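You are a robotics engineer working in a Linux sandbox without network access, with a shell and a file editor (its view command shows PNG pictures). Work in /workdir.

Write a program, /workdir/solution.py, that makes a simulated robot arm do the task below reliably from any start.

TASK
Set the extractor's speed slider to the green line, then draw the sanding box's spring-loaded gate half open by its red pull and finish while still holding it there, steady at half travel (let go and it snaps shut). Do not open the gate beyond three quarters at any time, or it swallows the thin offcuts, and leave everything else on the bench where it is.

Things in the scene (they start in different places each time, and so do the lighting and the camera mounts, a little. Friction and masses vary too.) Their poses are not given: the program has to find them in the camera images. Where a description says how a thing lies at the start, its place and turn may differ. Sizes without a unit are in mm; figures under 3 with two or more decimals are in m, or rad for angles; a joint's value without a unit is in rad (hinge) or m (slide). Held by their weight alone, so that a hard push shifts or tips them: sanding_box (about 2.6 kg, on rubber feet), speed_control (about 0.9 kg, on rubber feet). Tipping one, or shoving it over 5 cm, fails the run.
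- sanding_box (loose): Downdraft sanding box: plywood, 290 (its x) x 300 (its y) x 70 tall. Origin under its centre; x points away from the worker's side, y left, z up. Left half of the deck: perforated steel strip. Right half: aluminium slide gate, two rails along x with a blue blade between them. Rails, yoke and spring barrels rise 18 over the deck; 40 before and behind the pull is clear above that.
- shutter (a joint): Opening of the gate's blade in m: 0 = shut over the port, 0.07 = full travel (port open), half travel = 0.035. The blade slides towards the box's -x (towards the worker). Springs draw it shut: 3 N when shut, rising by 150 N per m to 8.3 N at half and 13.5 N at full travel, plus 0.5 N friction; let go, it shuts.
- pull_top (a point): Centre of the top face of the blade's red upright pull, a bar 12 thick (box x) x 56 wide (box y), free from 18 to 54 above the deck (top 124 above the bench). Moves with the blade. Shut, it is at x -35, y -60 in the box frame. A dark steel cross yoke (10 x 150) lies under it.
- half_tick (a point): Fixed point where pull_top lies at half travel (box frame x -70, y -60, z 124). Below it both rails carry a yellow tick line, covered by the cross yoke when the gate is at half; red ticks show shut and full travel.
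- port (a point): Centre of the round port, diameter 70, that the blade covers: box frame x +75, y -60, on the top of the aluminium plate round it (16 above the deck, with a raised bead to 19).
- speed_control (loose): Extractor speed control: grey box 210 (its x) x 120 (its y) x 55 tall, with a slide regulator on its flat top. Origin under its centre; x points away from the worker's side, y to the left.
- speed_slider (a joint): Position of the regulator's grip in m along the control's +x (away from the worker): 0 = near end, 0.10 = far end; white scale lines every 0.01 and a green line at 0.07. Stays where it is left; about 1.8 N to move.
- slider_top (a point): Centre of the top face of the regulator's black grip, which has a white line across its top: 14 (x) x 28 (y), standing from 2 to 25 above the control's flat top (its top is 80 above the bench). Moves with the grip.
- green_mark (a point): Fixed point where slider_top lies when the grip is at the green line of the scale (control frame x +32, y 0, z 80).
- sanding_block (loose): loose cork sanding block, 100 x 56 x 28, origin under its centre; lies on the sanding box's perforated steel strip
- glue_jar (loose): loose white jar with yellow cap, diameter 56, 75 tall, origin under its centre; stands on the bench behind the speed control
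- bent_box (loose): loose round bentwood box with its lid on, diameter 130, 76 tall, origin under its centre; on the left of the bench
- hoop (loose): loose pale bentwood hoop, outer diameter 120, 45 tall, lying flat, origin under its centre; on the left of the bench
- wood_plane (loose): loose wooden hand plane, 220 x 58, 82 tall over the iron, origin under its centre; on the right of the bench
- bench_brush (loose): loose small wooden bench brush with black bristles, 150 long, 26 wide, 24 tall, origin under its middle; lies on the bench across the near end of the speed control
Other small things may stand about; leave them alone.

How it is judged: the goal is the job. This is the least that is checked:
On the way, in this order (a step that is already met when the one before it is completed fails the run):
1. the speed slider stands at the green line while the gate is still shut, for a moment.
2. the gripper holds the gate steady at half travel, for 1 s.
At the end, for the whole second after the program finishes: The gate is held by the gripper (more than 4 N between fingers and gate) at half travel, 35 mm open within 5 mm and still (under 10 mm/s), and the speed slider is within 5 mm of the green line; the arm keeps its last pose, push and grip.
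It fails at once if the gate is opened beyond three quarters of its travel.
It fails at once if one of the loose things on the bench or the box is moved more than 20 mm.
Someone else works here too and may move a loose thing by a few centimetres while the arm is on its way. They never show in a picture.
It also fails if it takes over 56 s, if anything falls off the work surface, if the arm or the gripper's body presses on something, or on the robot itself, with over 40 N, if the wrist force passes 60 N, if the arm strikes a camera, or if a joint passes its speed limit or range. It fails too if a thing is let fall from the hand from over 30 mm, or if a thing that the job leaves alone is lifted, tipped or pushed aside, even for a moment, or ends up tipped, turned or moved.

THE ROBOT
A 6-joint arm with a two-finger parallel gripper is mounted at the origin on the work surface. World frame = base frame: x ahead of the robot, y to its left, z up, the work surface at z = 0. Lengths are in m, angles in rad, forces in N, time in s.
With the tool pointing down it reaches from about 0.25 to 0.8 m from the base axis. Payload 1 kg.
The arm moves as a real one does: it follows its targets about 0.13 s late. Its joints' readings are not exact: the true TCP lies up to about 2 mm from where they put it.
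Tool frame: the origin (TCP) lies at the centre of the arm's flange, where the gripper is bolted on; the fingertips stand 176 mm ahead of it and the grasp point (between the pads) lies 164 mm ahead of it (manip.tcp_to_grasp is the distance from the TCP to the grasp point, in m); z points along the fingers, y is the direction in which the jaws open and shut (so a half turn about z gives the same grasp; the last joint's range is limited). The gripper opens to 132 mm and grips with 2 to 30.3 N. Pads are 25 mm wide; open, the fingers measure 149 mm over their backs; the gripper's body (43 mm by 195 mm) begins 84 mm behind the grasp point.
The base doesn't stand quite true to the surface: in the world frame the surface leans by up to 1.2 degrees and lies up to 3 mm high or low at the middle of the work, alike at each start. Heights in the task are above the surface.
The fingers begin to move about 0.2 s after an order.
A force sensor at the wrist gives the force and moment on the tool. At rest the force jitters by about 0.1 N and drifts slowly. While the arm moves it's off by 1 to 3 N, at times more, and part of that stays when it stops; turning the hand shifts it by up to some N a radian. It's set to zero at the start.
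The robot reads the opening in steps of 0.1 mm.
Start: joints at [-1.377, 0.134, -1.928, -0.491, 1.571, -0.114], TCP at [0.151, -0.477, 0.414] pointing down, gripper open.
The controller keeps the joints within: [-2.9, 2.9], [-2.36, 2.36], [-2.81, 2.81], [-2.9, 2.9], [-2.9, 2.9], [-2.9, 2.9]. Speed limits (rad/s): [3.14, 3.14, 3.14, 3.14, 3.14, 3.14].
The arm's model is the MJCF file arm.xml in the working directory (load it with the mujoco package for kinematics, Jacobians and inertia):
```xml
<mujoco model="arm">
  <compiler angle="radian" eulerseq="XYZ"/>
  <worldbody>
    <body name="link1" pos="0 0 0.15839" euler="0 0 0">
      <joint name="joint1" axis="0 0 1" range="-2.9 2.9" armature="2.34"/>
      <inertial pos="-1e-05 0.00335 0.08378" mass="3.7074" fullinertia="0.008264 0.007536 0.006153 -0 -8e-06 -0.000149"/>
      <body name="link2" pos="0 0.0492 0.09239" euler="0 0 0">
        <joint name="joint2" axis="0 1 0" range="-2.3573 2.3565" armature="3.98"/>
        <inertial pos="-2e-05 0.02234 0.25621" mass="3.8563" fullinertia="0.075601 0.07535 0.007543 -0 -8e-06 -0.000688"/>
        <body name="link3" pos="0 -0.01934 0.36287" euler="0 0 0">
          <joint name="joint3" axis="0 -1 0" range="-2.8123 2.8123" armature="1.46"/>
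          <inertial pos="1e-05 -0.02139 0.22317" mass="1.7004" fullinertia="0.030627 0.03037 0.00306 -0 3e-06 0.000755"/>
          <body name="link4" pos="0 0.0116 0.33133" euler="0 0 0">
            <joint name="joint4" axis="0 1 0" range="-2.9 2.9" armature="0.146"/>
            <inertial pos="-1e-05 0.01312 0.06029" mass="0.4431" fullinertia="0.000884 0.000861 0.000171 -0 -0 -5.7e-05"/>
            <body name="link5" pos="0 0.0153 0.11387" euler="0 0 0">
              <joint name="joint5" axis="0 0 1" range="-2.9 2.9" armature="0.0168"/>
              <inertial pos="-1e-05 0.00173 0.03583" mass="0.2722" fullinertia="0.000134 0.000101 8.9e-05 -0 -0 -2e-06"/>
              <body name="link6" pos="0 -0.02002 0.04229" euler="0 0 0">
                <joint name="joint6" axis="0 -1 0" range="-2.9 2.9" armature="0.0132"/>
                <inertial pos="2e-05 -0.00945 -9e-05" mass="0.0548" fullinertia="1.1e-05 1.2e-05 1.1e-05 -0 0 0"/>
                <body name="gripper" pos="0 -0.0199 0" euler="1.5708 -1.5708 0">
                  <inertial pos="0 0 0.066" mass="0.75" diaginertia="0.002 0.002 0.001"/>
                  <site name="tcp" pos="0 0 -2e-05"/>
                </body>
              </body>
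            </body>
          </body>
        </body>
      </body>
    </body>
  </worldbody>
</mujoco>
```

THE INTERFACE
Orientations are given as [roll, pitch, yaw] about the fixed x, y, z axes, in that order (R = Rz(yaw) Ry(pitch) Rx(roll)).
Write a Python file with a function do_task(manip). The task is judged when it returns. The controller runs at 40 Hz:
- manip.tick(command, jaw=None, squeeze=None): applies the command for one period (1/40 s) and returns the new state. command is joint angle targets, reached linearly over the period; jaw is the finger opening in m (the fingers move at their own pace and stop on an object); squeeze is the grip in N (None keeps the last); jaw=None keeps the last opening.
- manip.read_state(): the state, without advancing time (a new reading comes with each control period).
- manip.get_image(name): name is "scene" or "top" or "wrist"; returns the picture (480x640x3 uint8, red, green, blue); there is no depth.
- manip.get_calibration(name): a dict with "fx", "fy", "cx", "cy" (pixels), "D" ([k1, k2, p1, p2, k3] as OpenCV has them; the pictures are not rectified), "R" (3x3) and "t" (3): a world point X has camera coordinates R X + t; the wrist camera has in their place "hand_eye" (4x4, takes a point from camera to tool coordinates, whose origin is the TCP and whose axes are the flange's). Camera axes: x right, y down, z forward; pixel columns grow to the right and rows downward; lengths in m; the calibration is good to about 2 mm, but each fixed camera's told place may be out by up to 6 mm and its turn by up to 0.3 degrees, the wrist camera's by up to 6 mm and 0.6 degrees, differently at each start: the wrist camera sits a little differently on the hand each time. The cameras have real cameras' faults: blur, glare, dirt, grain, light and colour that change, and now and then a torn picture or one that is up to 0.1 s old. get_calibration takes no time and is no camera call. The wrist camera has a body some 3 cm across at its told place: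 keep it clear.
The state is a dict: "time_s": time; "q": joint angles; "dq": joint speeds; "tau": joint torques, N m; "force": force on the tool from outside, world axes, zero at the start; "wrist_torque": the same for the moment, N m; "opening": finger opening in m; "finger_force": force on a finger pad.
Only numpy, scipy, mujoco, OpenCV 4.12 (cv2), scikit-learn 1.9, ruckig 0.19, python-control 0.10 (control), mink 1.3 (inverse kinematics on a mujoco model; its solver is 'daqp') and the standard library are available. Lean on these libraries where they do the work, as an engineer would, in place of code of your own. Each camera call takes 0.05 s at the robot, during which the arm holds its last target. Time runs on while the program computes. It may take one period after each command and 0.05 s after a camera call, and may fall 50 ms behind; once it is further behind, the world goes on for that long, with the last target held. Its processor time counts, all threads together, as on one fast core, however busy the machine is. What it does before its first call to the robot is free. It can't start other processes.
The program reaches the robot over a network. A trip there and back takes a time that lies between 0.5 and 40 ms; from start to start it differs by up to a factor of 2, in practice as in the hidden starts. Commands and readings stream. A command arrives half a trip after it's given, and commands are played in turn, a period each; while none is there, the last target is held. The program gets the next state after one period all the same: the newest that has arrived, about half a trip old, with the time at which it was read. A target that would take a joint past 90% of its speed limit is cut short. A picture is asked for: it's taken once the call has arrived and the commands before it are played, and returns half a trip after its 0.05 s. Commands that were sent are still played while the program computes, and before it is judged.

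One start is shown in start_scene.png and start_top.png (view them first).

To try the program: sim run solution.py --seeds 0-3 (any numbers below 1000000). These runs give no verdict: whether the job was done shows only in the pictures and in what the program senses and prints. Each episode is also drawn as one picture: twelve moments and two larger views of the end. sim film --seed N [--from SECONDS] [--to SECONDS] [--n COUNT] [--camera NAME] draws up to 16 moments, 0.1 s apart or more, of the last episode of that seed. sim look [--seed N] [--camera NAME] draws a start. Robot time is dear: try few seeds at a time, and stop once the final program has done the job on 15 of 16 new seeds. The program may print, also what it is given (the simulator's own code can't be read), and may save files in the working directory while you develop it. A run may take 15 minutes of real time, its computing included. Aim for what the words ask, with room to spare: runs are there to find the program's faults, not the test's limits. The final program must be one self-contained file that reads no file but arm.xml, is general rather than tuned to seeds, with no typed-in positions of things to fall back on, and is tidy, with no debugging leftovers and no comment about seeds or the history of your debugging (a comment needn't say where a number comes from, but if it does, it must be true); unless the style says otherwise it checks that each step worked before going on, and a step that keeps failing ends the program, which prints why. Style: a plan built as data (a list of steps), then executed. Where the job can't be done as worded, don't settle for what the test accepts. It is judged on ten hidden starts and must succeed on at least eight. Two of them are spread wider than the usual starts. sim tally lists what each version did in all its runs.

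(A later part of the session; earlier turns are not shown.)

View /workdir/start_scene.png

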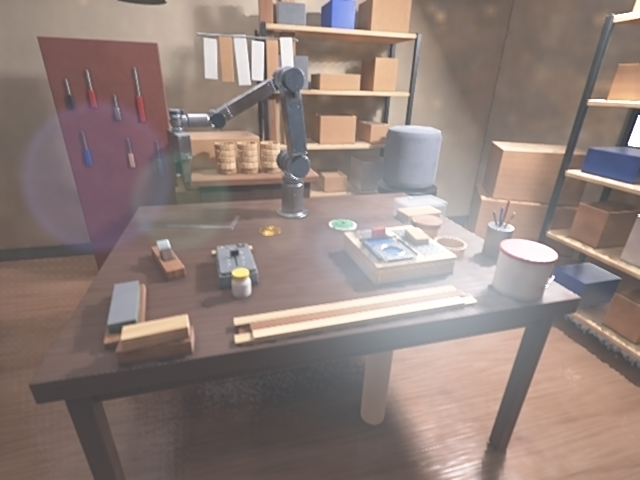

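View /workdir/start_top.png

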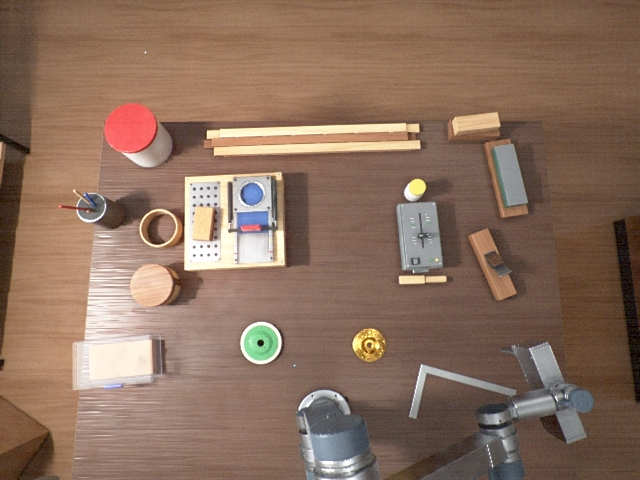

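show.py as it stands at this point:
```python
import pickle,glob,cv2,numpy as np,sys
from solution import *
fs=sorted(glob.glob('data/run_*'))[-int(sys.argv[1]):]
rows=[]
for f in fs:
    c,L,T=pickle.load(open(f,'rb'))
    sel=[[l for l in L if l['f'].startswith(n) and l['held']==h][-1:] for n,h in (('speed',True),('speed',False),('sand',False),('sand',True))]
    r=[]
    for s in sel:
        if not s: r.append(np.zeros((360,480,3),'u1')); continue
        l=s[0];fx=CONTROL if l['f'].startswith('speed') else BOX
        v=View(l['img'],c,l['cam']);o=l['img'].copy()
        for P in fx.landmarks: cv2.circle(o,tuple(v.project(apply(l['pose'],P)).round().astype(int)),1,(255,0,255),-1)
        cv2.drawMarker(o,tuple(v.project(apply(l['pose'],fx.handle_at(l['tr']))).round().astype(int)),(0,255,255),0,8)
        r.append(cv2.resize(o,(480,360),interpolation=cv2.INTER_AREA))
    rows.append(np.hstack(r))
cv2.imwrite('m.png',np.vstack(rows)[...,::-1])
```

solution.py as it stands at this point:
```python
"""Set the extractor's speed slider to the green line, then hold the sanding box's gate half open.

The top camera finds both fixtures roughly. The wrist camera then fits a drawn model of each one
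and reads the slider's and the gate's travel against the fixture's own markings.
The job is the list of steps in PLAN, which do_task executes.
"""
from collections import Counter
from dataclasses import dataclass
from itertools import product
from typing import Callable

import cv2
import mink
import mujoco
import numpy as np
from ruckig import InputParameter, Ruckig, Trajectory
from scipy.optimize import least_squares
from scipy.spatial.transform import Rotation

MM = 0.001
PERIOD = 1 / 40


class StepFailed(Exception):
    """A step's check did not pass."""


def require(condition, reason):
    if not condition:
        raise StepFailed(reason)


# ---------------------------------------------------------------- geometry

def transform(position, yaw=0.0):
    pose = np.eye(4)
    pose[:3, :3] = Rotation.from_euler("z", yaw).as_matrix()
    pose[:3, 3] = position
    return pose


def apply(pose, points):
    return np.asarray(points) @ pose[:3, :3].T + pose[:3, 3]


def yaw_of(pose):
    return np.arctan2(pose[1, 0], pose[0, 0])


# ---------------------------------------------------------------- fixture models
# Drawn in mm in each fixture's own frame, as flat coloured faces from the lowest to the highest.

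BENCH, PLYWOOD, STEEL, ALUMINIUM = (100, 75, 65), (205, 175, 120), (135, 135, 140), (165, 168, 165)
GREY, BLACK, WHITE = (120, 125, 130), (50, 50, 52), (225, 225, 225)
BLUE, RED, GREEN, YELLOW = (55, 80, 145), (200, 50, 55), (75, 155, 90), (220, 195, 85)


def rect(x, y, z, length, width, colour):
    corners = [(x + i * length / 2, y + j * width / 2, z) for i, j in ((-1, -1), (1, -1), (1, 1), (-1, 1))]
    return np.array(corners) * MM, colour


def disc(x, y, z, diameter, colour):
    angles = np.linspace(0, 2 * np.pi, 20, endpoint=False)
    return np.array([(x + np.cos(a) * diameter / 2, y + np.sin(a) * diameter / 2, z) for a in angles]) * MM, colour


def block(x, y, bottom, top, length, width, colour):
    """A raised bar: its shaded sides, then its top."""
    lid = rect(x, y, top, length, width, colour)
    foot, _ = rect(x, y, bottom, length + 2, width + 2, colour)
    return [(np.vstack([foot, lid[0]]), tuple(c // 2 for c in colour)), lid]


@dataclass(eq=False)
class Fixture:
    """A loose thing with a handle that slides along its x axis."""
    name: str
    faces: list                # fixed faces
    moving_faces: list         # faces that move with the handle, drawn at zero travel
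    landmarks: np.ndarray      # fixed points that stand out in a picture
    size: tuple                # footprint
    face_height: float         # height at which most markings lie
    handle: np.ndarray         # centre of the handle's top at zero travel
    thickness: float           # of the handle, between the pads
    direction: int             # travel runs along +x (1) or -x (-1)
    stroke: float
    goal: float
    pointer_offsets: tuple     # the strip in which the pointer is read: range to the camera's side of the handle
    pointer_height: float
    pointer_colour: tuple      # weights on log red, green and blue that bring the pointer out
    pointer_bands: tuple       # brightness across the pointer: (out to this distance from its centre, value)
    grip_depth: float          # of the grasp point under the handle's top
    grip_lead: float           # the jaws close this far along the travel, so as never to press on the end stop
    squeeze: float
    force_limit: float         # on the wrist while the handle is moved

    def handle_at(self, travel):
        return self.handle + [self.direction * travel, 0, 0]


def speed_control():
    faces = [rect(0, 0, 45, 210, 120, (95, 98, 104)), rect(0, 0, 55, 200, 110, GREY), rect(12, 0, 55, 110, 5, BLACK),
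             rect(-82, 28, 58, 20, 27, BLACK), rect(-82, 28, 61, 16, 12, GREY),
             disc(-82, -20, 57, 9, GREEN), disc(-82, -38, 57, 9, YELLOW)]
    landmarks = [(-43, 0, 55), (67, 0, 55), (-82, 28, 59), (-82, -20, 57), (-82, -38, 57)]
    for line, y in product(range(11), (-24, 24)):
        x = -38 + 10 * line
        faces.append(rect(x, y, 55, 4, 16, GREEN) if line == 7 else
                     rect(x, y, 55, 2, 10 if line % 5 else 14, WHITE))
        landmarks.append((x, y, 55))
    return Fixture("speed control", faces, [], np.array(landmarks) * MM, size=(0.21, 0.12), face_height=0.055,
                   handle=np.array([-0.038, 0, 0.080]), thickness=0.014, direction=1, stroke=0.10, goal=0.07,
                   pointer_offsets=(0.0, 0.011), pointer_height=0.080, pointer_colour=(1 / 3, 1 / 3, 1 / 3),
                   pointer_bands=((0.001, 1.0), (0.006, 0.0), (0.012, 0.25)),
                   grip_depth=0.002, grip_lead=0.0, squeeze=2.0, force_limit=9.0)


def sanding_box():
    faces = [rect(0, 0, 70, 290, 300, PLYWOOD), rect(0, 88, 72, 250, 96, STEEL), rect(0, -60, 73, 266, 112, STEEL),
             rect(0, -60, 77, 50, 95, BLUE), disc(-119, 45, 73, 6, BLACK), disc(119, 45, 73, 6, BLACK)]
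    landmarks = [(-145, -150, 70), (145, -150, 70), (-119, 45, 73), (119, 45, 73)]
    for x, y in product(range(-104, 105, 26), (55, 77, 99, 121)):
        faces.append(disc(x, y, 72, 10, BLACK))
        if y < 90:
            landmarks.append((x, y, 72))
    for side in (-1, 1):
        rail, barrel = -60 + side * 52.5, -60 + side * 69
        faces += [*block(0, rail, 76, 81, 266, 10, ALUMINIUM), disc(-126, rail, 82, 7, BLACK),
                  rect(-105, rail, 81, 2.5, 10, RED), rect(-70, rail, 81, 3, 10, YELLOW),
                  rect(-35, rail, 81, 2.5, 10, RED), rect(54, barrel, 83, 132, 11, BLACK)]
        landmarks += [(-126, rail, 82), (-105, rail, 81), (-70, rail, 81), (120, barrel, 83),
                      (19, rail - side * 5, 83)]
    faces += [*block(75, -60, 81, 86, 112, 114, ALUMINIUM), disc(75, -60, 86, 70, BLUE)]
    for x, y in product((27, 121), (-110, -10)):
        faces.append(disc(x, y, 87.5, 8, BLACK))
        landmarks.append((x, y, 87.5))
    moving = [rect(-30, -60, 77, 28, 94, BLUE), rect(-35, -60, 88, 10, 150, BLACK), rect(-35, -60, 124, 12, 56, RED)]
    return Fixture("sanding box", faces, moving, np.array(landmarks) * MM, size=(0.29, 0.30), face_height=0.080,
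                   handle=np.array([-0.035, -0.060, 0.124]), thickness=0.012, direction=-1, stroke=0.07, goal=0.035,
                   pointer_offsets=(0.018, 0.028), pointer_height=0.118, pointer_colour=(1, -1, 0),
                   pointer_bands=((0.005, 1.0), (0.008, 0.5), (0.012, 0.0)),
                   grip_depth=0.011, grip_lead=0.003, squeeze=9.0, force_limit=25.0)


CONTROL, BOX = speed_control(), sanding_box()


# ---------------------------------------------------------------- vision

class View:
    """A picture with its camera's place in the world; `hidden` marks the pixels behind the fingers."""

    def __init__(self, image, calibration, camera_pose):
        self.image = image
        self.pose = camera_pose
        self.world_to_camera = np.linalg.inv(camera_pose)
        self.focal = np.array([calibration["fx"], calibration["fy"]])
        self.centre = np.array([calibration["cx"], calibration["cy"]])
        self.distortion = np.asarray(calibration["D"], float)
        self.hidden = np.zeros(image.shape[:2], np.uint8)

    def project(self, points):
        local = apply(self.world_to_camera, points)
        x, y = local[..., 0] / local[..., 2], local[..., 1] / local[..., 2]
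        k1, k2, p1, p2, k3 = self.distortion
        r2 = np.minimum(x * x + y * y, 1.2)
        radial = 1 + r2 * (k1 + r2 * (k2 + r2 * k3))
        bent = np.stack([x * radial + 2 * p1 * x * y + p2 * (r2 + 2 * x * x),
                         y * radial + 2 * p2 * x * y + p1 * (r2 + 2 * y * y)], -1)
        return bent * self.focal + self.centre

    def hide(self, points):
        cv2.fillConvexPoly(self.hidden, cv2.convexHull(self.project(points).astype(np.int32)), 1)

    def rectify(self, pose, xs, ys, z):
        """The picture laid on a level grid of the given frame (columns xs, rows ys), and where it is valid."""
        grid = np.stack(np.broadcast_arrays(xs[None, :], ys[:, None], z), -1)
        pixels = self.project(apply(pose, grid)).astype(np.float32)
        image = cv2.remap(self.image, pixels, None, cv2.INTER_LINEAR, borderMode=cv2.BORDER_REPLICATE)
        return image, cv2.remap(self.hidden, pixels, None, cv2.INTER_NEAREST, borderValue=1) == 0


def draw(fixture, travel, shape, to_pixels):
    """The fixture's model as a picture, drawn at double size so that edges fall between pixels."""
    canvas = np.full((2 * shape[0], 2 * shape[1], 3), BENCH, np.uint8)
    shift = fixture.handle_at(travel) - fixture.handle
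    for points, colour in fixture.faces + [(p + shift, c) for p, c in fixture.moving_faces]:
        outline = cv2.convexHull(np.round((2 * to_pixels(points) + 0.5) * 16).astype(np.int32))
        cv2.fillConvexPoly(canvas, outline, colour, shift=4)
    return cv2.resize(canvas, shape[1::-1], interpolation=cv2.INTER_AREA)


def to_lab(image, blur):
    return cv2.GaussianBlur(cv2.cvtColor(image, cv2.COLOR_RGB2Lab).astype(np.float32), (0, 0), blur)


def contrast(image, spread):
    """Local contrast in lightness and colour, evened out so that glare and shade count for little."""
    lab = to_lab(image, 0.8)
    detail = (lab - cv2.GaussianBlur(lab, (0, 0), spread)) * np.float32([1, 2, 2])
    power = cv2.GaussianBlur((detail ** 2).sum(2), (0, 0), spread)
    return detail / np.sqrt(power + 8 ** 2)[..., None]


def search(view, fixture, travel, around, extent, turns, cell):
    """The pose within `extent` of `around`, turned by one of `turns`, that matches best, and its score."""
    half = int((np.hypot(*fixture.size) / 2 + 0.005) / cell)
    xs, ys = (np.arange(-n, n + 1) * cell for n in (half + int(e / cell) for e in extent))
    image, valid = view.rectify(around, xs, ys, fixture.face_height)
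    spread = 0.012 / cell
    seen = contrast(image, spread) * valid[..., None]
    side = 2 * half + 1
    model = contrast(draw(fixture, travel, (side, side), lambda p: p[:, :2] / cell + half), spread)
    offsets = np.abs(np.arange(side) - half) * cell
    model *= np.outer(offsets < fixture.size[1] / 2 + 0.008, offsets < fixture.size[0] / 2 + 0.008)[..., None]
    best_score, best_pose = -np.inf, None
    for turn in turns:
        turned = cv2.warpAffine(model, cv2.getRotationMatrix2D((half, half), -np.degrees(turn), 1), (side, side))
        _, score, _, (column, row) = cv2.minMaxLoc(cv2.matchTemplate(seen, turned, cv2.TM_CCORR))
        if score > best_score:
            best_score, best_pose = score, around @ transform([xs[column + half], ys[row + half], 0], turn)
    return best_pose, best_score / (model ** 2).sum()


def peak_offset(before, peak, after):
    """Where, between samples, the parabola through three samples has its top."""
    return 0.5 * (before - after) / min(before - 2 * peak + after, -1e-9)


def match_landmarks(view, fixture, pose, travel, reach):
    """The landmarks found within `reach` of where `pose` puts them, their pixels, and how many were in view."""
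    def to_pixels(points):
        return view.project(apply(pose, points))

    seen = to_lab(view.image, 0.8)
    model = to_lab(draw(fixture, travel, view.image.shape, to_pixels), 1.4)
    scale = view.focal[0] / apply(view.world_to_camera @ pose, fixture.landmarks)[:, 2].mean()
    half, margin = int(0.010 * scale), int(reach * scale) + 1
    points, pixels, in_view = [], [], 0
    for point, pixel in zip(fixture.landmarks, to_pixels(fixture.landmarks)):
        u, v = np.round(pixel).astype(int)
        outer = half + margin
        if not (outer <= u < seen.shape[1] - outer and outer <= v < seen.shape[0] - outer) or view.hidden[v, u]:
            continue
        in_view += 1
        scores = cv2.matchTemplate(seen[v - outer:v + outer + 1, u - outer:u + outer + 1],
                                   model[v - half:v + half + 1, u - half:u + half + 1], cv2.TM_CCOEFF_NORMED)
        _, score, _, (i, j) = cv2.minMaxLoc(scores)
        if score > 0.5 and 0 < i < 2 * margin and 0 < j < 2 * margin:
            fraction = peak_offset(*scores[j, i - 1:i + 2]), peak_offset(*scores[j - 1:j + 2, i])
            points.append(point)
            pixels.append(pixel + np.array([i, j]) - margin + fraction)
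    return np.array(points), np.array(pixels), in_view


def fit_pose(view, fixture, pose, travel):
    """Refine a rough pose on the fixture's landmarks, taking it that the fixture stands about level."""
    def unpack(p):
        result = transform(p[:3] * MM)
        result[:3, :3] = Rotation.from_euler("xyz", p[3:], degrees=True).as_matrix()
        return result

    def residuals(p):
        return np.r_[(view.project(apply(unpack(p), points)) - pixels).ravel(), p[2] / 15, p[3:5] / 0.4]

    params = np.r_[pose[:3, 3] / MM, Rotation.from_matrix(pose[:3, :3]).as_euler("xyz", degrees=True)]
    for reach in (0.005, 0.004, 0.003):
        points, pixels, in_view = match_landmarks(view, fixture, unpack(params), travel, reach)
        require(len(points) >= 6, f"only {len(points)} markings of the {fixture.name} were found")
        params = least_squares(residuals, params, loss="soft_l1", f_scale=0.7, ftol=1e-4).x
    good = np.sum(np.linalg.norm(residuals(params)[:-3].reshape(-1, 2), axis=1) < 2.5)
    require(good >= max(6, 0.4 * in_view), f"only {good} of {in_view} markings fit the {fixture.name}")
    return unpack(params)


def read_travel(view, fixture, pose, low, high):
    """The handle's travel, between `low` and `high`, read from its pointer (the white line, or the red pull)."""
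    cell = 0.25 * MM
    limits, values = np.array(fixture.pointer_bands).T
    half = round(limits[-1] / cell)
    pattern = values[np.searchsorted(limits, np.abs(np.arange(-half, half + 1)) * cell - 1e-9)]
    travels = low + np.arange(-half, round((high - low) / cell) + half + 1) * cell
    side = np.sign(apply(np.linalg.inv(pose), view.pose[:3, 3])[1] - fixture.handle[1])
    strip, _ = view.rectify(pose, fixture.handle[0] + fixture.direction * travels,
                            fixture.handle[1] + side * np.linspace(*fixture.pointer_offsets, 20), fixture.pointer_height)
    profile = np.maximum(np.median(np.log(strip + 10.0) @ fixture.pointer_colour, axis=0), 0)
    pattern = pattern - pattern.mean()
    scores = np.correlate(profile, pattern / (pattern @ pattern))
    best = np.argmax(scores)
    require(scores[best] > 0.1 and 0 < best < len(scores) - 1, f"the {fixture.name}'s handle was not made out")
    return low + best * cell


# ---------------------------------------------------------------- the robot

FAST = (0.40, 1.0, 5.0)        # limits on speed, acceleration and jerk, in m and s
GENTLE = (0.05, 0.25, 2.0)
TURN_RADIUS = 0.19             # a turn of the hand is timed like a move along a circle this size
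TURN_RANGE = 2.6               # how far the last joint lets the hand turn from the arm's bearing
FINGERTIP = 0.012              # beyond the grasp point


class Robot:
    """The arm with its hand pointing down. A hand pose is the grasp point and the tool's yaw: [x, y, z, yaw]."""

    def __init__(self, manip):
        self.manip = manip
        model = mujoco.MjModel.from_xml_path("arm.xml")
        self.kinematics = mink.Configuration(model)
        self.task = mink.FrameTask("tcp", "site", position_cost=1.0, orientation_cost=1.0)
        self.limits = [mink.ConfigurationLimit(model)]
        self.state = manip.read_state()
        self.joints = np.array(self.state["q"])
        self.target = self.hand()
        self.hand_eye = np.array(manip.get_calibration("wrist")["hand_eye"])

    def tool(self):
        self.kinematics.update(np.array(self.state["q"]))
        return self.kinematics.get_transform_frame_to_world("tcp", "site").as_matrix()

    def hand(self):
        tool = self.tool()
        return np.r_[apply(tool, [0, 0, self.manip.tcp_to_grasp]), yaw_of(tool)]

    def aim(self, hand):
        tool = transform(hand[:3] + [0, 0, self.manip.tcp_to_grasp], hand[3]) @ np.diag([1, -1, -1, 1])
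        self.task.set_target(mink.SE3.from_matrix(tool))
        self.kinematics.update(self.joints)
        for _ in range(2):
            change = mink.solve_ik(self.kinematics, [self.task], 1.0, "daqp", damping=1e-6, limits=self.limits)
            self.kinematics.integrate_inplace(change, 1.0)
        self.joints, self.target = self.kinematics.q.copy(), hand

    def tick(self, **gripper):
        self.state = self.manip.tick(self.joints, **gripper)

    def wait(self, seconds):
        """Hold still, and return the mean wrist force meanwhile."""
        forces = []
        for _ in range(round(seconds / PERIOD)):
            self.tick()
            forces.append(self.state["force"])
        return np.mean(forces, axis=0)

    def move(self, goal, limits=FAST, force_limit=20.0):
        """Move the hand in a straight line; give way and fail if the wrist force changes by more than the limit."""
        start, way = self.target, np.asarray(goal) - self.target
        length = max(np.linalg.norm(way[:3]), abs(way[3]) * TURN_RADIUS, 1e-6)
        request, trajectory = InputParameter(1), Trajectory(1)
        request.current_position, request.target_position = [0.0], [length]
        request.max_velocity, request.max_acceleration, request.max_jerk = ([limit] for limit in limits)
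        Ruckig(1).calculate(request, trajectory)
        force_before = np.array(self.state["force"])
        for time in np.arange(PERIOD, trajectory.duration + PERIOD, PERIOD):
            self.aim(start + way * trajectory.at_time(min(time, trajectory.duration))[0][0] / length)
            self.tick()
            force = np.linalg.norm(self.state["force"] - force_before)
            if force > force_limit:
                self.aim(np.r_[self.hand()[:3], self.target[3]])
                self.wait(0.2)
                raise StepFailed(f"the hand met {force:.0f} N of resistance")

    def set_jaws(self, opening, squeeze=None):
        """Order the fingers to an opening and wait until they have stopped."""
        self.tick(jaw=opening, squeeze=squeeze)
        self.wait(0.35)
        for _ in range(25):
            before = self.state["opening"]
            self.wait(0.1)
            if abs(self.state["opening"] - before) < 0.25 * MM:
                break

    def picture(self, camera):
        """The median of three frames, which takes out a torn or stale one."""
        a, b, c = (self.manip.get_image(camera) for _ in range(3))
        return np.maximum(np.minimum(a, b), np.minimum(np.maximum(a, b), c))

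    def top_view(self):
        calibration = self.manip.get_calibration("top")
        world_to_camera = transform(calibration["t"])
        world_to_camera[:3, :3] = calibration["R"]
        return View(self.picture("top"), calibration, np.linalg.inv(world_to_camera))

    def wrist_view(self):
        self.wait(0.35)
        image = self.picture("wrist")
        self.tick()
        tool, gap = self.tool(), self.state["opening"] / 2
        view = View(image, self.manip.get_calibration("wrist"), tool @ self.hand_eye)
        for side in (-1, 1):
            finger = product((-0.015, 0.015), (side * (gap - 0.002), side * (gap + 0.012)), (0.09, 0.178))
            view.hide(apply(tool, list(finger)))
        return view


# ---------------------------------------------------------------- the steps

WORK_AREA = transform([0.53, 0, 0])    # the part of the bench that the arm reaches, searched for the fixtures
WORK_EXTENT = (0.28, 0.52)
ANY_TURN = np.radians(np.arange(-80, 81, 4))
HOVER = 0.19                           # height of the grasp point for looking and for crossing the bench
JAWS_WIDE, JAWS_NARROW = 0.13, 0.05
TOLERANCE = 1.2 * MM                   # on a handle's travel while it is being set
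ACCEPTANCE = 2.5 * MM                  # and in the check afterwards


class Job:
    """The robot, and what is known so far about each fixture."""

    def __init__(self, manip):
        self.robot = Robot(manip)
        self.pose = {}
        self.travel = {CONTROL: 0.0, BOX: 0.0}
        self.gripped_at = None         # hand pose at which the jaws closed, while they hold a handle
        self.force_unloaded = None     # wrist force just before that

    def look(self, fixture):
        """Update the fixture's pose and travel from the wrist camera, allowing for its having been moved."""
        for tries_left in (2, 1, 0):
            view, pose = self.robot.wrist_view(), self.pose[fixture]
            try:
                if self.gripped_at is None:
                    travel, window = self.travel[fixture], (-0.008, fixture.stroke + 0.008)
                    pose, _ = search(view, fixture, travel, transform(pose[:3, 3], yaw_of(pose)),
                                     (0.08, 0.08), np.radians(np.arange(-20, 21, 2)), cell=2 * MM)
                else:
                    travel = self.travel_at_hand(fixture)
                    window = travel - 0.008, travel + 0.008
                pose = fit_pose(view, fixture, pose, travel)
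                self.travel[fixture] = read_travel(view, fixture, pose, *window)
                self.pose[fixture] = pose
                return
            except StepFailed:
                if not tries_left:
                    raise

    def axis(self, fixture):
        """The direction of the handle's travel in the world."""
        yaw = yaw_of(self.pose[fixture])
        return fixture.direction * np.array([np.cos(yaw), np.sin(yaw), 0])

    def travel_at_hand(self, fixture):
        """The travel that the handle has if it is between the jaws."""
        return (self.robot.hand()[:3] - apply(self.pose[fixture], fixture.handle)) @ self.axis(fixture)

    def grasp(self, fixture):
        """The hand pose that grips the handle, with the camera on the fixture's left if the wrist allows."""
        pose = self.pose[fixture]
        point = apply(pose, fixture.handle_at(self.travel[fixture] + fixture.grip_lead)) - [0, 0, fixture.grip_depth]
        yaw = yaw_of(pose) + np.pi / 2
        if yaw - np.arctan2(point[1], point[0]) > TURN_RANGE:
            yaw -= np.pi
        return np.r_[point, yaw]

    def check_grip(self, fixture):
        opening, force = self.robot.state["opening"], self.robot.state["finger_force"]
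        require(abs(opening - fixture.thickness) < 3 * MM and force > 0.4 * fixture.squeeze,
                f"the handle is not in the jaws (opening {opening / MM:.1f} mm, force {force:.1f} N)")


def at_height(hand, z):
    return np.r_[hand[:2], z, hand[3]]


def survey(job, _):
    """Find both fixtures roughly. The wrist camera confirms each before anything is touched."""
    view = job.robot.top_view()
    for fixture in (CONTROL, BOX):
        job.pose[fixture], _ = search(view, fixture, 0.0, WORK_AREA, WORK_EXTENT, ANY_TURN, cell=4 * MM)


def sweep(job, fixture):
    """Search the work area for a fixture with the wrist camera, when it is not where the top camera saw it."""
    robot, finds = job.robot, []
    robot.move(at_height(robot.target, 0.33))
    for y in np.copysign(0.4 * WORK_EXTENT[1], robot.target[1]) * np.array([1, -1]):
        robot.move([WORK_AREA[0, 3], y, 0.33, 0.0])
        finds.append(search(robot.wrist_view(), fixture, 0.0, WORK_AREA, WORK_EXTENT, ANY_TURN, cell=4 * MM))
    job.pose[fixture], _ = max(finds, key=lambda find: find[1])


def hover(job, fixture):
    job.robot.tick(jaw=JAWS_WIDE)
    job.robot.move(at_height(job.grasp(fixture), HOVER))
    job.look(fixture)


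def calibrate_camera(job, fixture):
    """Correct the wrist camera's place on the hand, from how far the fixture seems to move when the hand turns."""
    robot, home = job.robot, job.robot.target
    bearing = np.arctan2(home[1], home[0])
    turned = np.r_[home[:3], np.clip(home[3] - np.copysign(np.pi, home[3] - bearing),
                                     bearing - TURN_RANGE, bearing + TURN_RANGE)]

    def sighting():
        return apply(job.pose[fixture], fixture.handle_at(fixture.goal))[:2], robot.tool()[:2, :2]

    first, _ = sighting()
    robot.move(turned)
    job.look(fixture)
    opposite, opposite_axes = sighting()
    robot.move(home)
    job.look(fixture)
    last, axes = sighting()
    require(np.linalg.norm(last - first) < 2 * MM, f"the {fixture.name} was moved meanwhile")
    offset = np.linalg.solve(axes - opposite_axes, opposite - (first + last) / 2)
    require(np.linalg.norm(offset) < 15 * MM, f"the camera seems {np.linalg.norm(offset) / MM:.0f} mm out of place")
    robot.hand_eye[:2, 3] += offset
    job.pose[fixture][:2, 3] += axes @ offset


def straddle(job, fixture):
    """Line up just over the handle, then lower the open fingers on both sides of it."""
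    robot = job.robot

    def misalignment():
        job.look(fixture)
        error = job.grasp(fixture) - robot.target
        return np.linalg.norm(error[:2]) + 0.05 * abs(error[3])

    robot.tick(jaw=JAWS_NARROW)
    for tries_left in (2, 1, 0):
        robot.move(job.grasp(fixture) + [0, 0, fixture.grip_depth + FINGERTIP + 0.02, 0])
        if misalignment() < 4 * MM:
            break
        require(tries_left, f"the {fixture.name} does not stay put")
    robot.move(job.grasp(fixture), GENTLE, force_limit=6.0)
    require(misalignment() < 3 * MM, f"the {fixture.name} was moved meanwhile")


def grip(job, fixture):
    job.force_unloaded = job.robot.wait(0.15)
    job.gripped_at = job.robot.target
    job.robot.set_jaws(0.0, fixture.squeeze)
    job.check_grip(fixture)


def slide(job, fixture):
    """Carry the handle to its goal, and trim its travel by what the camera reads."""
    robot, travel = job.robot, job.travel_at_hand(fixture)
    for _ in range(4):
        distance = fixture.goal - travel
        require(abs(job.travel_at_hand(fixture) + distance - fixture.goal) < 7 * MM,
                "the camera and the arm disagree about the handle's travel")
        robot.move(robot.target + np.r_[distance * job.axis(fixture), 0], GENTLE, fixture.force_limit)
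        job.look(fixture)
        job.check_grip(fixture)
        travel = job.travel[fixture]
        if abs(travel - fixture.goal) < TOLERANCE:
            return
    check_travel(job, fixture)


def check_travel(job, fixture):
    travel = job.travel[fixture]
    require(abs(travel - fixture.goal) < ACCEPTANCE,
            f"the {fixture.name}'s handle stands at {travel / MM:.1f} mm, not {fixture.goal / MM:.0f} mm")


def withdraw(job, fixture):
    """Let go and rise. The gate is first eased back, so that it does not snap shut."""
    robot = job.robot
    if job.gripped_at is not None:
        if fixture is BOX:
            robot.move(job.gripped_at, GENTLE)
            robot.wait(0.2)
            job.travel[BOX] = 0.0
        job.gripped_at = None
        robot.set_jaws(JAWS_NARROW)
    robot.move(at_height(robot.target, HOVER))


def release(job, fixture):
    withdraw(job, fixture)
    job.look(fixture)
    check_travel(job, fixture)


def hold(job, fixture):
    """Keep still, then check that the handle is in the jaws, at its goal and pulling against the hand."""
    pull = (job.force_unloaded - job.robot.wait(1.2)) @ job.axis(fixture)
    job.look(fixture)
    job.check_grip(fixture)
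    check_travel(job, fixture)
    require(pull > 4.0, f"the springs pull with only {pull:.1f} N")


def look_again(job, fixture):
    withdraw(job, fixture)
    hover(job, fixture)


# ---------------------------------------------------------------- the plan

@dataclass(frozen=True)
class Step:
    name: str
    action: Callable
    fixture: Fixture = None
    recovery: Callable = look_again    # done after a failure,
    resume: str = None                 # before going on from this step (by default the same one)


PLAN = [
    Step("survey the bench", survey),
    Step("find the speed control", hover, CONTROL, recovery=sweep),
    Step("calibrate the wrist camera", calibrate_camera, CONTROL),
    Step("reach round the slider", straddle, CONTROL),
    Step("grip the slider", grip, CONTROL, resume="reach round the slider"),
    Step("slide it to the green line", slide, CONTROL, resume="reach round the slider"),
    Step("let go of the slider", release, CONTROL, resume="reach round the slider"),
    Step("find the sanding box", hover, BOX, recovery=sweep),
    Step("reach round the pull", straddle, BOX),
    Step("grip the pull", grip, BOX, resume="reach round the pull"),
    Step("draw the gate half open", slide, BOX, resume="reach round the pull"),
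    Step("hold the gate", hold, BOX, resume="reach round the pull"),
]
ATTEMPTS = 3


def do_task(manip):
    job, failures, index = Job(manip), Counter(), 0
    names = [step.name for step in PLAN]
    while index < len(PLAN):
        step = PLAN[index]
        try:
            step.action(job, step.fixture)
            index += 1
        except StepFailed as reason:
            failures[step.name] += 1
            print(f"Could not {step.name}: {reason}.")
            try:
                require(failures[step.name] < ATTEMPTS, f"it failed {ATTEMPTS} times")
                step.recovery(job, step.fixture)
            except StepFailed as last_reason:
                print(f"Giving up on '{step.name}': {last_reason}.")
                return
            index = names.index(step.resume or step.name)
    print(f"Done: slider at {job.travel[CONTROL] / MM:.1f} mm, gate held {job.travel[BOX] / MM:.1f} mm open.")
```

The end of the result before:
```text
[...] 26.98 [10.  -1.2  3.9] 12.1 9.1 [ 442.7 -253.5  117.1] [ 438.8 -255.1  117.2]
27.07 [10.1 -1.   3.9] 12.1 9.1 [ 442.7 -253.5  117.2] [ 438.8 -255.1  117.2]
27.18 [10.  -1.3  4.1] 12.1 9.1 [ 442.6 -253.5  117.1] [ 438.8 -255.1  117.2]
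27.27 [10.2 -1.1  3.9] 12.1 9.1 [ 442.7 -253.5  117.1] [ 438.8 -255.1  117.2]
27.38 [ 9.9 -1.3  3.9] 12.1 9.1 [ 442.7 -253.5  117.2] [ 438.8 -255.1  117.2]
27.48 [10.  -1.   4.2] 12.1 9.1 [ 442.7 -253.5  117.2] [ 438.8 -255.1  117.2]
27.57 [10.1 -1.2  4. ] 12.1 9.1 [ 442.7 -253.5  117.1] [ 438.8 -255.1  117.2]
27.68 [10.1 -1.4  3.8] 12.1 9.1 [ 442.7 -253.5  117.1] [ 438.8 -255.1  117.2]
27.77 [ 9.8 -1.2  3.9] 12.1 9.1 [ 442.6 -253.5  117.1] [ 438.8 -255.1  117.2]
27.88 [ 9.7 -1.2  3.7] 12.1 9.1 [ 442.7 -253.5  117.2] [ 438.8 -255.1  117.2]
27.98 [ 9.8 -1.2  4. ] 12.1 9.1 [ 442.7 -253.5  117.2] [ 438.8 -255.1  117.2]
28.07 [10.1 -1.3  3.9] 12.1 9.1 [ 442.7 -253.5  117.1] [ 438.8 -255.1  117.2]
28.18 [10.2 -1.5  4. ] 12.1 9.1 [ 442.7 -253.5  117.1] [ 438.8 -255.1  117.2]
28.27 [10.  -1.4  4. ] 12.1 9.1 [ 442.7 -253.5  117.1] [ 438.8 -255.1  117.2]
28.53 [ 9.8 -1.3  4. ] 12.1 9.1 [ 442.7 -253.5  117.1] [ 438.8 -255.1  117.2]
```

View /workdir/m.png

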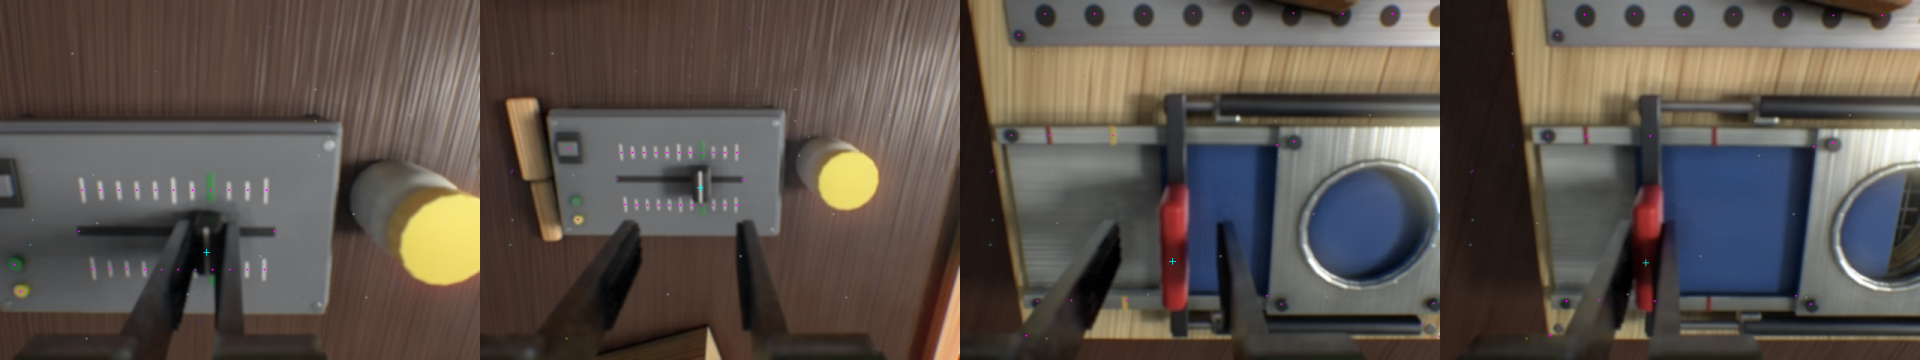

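```bash
cd /workdir; python3 - <<'E'
s=open('solution.py').read()
a=s.index("    points, pixels, in_view = [], [], 0");b=s.index("        _, score, _, (i, j)")
s=s[:a]+'''    last = np.array(seen.shape[1::-1]) - margin
    points, pixels, in_view = [], [], 0
    for point, pixel in zip(fixture.landmarks, to_pixels(fixture.landmarks)):
        u, v = centre = np.round(pixel).astype(int)
        if np.any(centre - half // 2 < margin) or np.any(centre + half // 2 >= last) or view.hidden[v, u]:
            continue
        if abs(point[0] - fixture.handle_at(travel)[0]) < fixture.thickness / 2:
            continue
        in_view += 1
        (u0, v0), (u1, v1) = np.maximum(centre - half, margin), np.minimum(centre + half + 1, last)
        scores = cv2.matchTemplate(seen[v0 - margin:v1 + margin, u0 - margin:u1 + margin],
                                   model[v0:v1, u0:u1], cv2.TM_CCOEFF_NORMED)
'''+s[b:]
s=s.replace('''(-70, rail, 81), (120, barrel, 83),
                      (19, rail - side * 5, 83)]''','''(-70, rail, 81), (-35, rail, 81),
                      (19, rail - side * 5, 83), (120, barrel, 83)]''')
open('solution.py','w').write(s)
E
cat solution.py tail.py > dbg.py; sim run dbg.py --seeds 9,11,13,18; python3 show.py 4
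```

View /workdir/m.png

```text
seed 9: ran (30.34 s, 2.77 s of it while the program computed)
  peaks (forces smoothed over 0.04 s; joint_speed as a share of its limit): {'wrist_N': 12.79, 'joint_speed': 0.67}
  printed:
      3.6 speed ok=True n=1 (20, 24) [536.5 108.1   4.5] yaw 15.6 tr 31.2 hand 1.4 F [-0.4  0.2 -0. ] op 130.0 ff 0.0
      6.5 speed ok=True n=1 (22, 25) [532.7 102.7   4.6] yaw 15.8 tr 31.5 hand 6.7 F [-0.1 -0.3 -0.1] op 130.0 ff 0.0
      9.2 speed ok=True n=1 (21, 25) [536.5 107.9   4.9] yaw 15.6 tr 31.2 hand 1.8 F [-0.4  0.1 -0.2] op 130.0 ff 0.0
     10.8 speed ok=True n=1 (19, 21) [534.7 104.8   4.1] yaw 15.7 tr 31.5 hand 31.7 F [-0.6 -0.2 -0. ] op 50.0 ff 0.0
     12.5 speed ok=True n=1 (16, 19) [534.7 104.6   3.9] yaw 15.6 tr 31.5 hand 31.9 F [-0.6 -0.1  0. ] op 50.0 ff 0.0
     15.0 speed ok=True n=1 (17, 18) [536.5 105.1   3.9] yaw 15.7 tr 67.7 hand 68.0 F [-2.2 -1.  -4.1] op 14.0 ff 2.0
     16.0 speed ok=True n=1 (18, 19) [536.3 105.2   3.7] yaw 15.8 tr 70.4 hand 70.5 F [-1.5 -1.6 -2.6] op 14.0 ff 2.0
     18.2 speed ok=True n=1 (23, 25) [537.  105.6   4.4] yaw 15.7 tr 70.2 hand 69.6 F [-0.4  0.  -0.4] op 50.0 ff 0.0
     20.4 sandi ok=True n=1 (22, 24) [ 611.5 -166.1    5.8] yaw -2.0 tr 0.5 hand -1.7 F [-0.6 -0.   0. ] op 130.0 ff 0.0
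     21.7 sandi ok=True n=1 (19, 20) [ 611.5 -166.1    5.8] yaw -2.0 tr 0.3 hand 2.8 F [-0.6  0.3 -0. ] op 50.0 ff 0.0
     23.7 sandi ok=True n=1 (7, 7) [ 611.8 -165.4    5.7] yaw -2.0 tr 0.8 hand 4.0 F [-0.6  0.2 -0. ] op 50.0 ff 0.0
     26.1 sandi ok=True n=1 (10, 11) [ 610.4 -164.     5.6] yaw -2.0 tr 30.9 hand 31.0 F [ 7.4 -7.4  3.3] op 12.1 ff 9.1
     27.2 sandi ok=True n=1 (11, 11) [ 610.4 -163.9    5.7] yaw -2.0 tr 34.8 hand 34.8 F [ 7.9 -7.6  2.5] op 12.1 ff 9.1
     29.0 sandi ok=True n=1 (10, 11) [ 610.4 -164.     5.7] yaw -2.0 tr 35.1 hand 35.0 F [ 8.1 -7.5  2.5] op 12.1 ff 9.1
    Done: slider at 70.2 mm, gate held 35.1 mm open.
    data/run_179921984949.pkl
seed 11: ran (29.14 s, 2.96 s of it while the program computed)
  peaks (forces smoothed over 0.04 s; joint_speed as a share of its limit): {'wrist_N': 9.48, 'joint_speed': 0.67}
  printed:
      3.2 speed ok=True n=1 (22, 24) [ 586.8 -225.5    3.3] yaw -35.4 tr 35.5 hand -9.9 F [-0.1  0.3  0. ] op 130.0 ff 0.0
      6.0 speed ok=True n=1 (23, 23) [ 586.3 -216.2    2.5] yaw -35.2 tr 35.8 hand -4.5 F [-0.  -0.1  0.2] op 130.0 ff 0.0
      8.8 speed ok=True n=1 (22, 23) [ 586.5 -225.8    3.5] yaw -35.3 tr 35.5 hand -9.9 F [-0.1  0.2 -0. ] op 130.0 ff 0.0
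     10.4 speed ok=True n=1 (16, 19) [ 586.1 -221.1    2.2] yaw -35.4 tr 35.8 hand 36.3 F [0.1 0.4 0.2] op 50.0 ff 0.0
     12.2 speed ok=True n=1 (17, 19) [ 585.9 -220.7    2.1] yaw -35.3 tr 35.8 hand 36.5 F [0.3 0.4 0.2] op 50.0 ff 0.0
     14.7 speed ok=True n=1 (18, 19) [ 586.1 -220.7    1.8] yaw -35.3 tr 67.9 hand 69.6 F [-0.6  2.4 -3.1] op 14.1 ff 2.0
     15.6 speed ok=True n=1 (18, 19) [ 585.8 -220.3    1.4] yaw -35.3 tr 70.8 hand 72.5 F [-0.6  0.9 -1.7] op 14.0 ff 2.0
     17.8 speed ok=True n=1 (24, 25) [ 586.8 -221.4    2. ] yaw -35.4 tr 71.3 hand 70.6 F [0.5 0.2 0.1] op 50.0 ff 0.0
     20.0 sandi ok=True n=1 (24, 27) [505.8 146.5   0.4] yaw 7.9 tr 0.8 hand 13.4 F [-0.  -0.3 -0. ] op 130.0 ff 0.0
     21.5 sandi ok=True n=1 (22, 24) [505.5 146.    0.2] yaw 7.8 tr 0.8 hand 3.3 F [0.1 0.5 0.2] op 50.0 ff 0.0
     23.4 sandi ok=True n=1 (16, 17) [505.1 146.9  -0.1] yaw 7.9 tr 0.5 hand 3.2 F [0.  0.2 0.4] op 50.0 ff 0.0
     25.9 sandi ok=True n=1 (16, 18) [504.8 146.9   0.2] yaw 8.1 tr 34.9 hand 33.8 F [ 8.8 -0.8  3.8] op 12.1 ff 9.0
     27.7 sandi ok=True n=1 (16, 18) [504.9 146.8   0.2] yaw 8.1 tr 35.0 hand 33.8 F [ 9.  -0.9  3.6] op 12.1 ff 9.0
    Done: slider at 71.2 mm, gate held 35.0 mm open.
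    data/run_179921984547.pkl
seed 13: ran (29.17 s, 2.81 s of it while the program computed)
  peaks (forces smoothed over 0.04 s; joint_speed as a share of its limit): {'wrist_N': 9.52, 'joint_speed': 0.67}
  printed:
      3.3 speed ok=True n=1 (23, 24) [ 564.7 -233.8    7.2] yaw -2.6 tr 6.0 hand 1.5 F [ 0.3 -0.1  0.2] op 130.0 ff 0.0
      6.1 speed ok=True n=1 (23, 23) [ 557.2 -237.6    7.1] yaw -2.5 tr 6.2 hand 8.7 F [0.3 0.3 0. ] op 130.0 ff 0.0
      8.9 speed ok=True n=1 (23, 23) [ 564.5 -234.1    7.5] yaw -2.6 tr 6.2 hand 1.9 F [ 0.6 -0.  -0. ] op 130.0 ff 0.0
     10.5 speed ok=True n=1 (15, 18) [ 560.  -236.7    7.5] yaw -2.7 tr 6.2 hand 7.4 F [ 0.6 -0.   0.3] op 50.0 ff 0.0
     12.2 speed ok=True n=1 (15, 17) [ 560.6 -236.5    7. ] yaw -2.7 tr 6.5 hand 6.3 F [ 0.5 -0.3  0.3] op 50.0 ff 0.0
     15.2 speed ok=True n=1 (19, 19) [ 560.6 -235.9    6.3] yaw -2.5 tr 68.9 hand 69.7 F [-1.1 -1.2 -3.8] op 14.0 ff 2.0
     17.4 speed ok=True n=1 (23, 25) [ 561.4 -235.8    6.5] yaw -2.6 tr 68.8 hand 68.7 F [ 0.8 -0.1 -0.3] op 50.0 ff 0.0
     19.3 sandi ok=True n=1 (23, 25) [637.2  14.9   6.7] yaw -4.6 tr 0.8 hand 0.4 F [ 0.5 -0.1  0.1] op 130.0 ff 0.0
     20.6 sandi ok=True n=1 (18, 19) [636.9  14.2   6.8] yaw -4.7 tr 0.3 hand 3.0 F [ 0.7 -0.  -0.1] op 50.0 ff 0.0
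     22.6 sandi ok=True n=1 (7, 7) [636.6  14.8   6.3] yaw -4.8 tr 1.0 hand 3.8 F [0.6 0.1 0.1] op 50.0 ff 0.0
     25.1 sandi ok=True n=1 (10, 11) [636.4  14.8   6.4] yaw -4.6 tr 33.7 hand 33.1 F [ 9.  -0.5  4.1] op 12.1 ff 9.0
     26.0 sandi ok=True n=1 (10, 11) [636.4  15.    6.5] yaw -4.6 tr 34.8 hand 34.3 F [ 9.2 -0.7  4. ] op 12.1 ff 9.0
     27.8 sandi ok=True n=1 (10, 11) [636.4  14.9   6.5] yaw -4.6 tr 34.8 hand 34.3 F [ 9.1 -0.9  4.2] op 12.1 ff 9.0
    Done: slider at 68.8 mm, gate held 34.8 mm open.
    data/run_179921984417.pkl
seed 18: ran (29.85 s, 2.91 s of it while the program computed)
  peaks (forces smoothed over 0.04 s; joint_speed as a share of its limit): {'wrist_N': 13.73, 'joint_speed': 0.67}
  printed:
      3.8 speed ok=True n=1 (19, 23) [624.2  89.8   7.5] yaw -29.9 tr 34.5 hand -4.7 F [ 0.2 -0.4  0.1] op 130.0 ff 0.0
      6.6 speed ok=True n=1 (22, 23) [624.8  94.5   8.2] yaw -29.8 tr 34.5 hand -3.1 F [ 0.3 -0.2  0.1] op 130.0 ff 0.0
      9.4 speed ok=True n=1 (20, 22) [624.   89.7   7.7] yaw -29.9 tr 34.5 hand -4.7 F [ 0.3 -0.5  0.1] op 130.0 ff 0.0
     11.0 speed ok=True n=1 (17, 20) [624.5  91.9   7.3] yaw -29.9 tr 34.8 hand 34.6 F [ 0.1 -0.1 -0. ] op 50.0 ff 0.0
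     12.7 speed ok=True n=1 (15, 18) [624.6  91.9   7.3] yaw -29.8 tr 34.8 hand 35.2 F [ 0.5 -0.1 -0.1] op 50.0 ff 0.0
     15.2 speed ok=True n=1 (19, 19) [624.6  92.5   7.1] yaw -29.8 tr 69.2 hand 69.6 F [-1.1  1.1 -4.1] op 14.0 ff 2.0
     17.4 speed ok=True n=1 (24, 25) [625.   92.5   7.4] yaw -29.9 tr 69.8 hand 69.9 F [ 0.5 -0.2  0.2] op 50.0 ff 0.0
     19.8 sandi ok=True n=1 (27, 31) [ 534.4 -242.9    7.3] yaw -5.7 tr 0.8 hand 2.0 F [ 0.3 -0.4  0.1] op 130.0 ff 0.0
     21.2 sandi ok=True n=1 (21, 23) [ 534.8 -242.8    7.6] yaw -5.7 tr 0.3 hand 3.5 F [ 0.4 -0.4 -0.4] op 50.0 ff 0.0
     23.2 sandi ok=True n=1 (9, 9) [ 534.8 -241.3    7.3] yaw -5.7 tr 1.0 hand 4.3 F [ 0.4 -0.2  0. ] op 50.0 ff 0.0
     25.7 sandi ok=True n=1 (14, 16) [ 534.5 -242.5    7.1] yaw -5.7 tr 32.2 hand 32.2 F [  7.9 -11.    1.4] op 12.1 ff 9.0
     26.7 sandi ok=True n=1 (13, 15) [ 534.5 -242.5    7.1] yaw -5.7 tr 35.0 hand 35.1 F [  7.8 -11.6   0.7] op 12.1 ff 9.0
     28.5 sandi ok=True n=1 (12, 14) [ 534.3 -242.3    7. ] yaw -5.7 tr 35.1 hand 35.3 F [  8.2 -11.7   1.1] op 12.1 ff 9.0
    Done: slider at 69.8 mm, gate held 35.1 mm open.
    data/run_179921984806.pkl
seed 9 drawn, picture: /workdir/pics/film_8_9.png
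seed 11 drawn, picture: /workdir/pics/film_8_11.png
seed 13 drawn, picture: /workdir/pics/film_8_13.png
seed 18 drawn, picture: /workdir/pics/film_8_18.png
4 run
```

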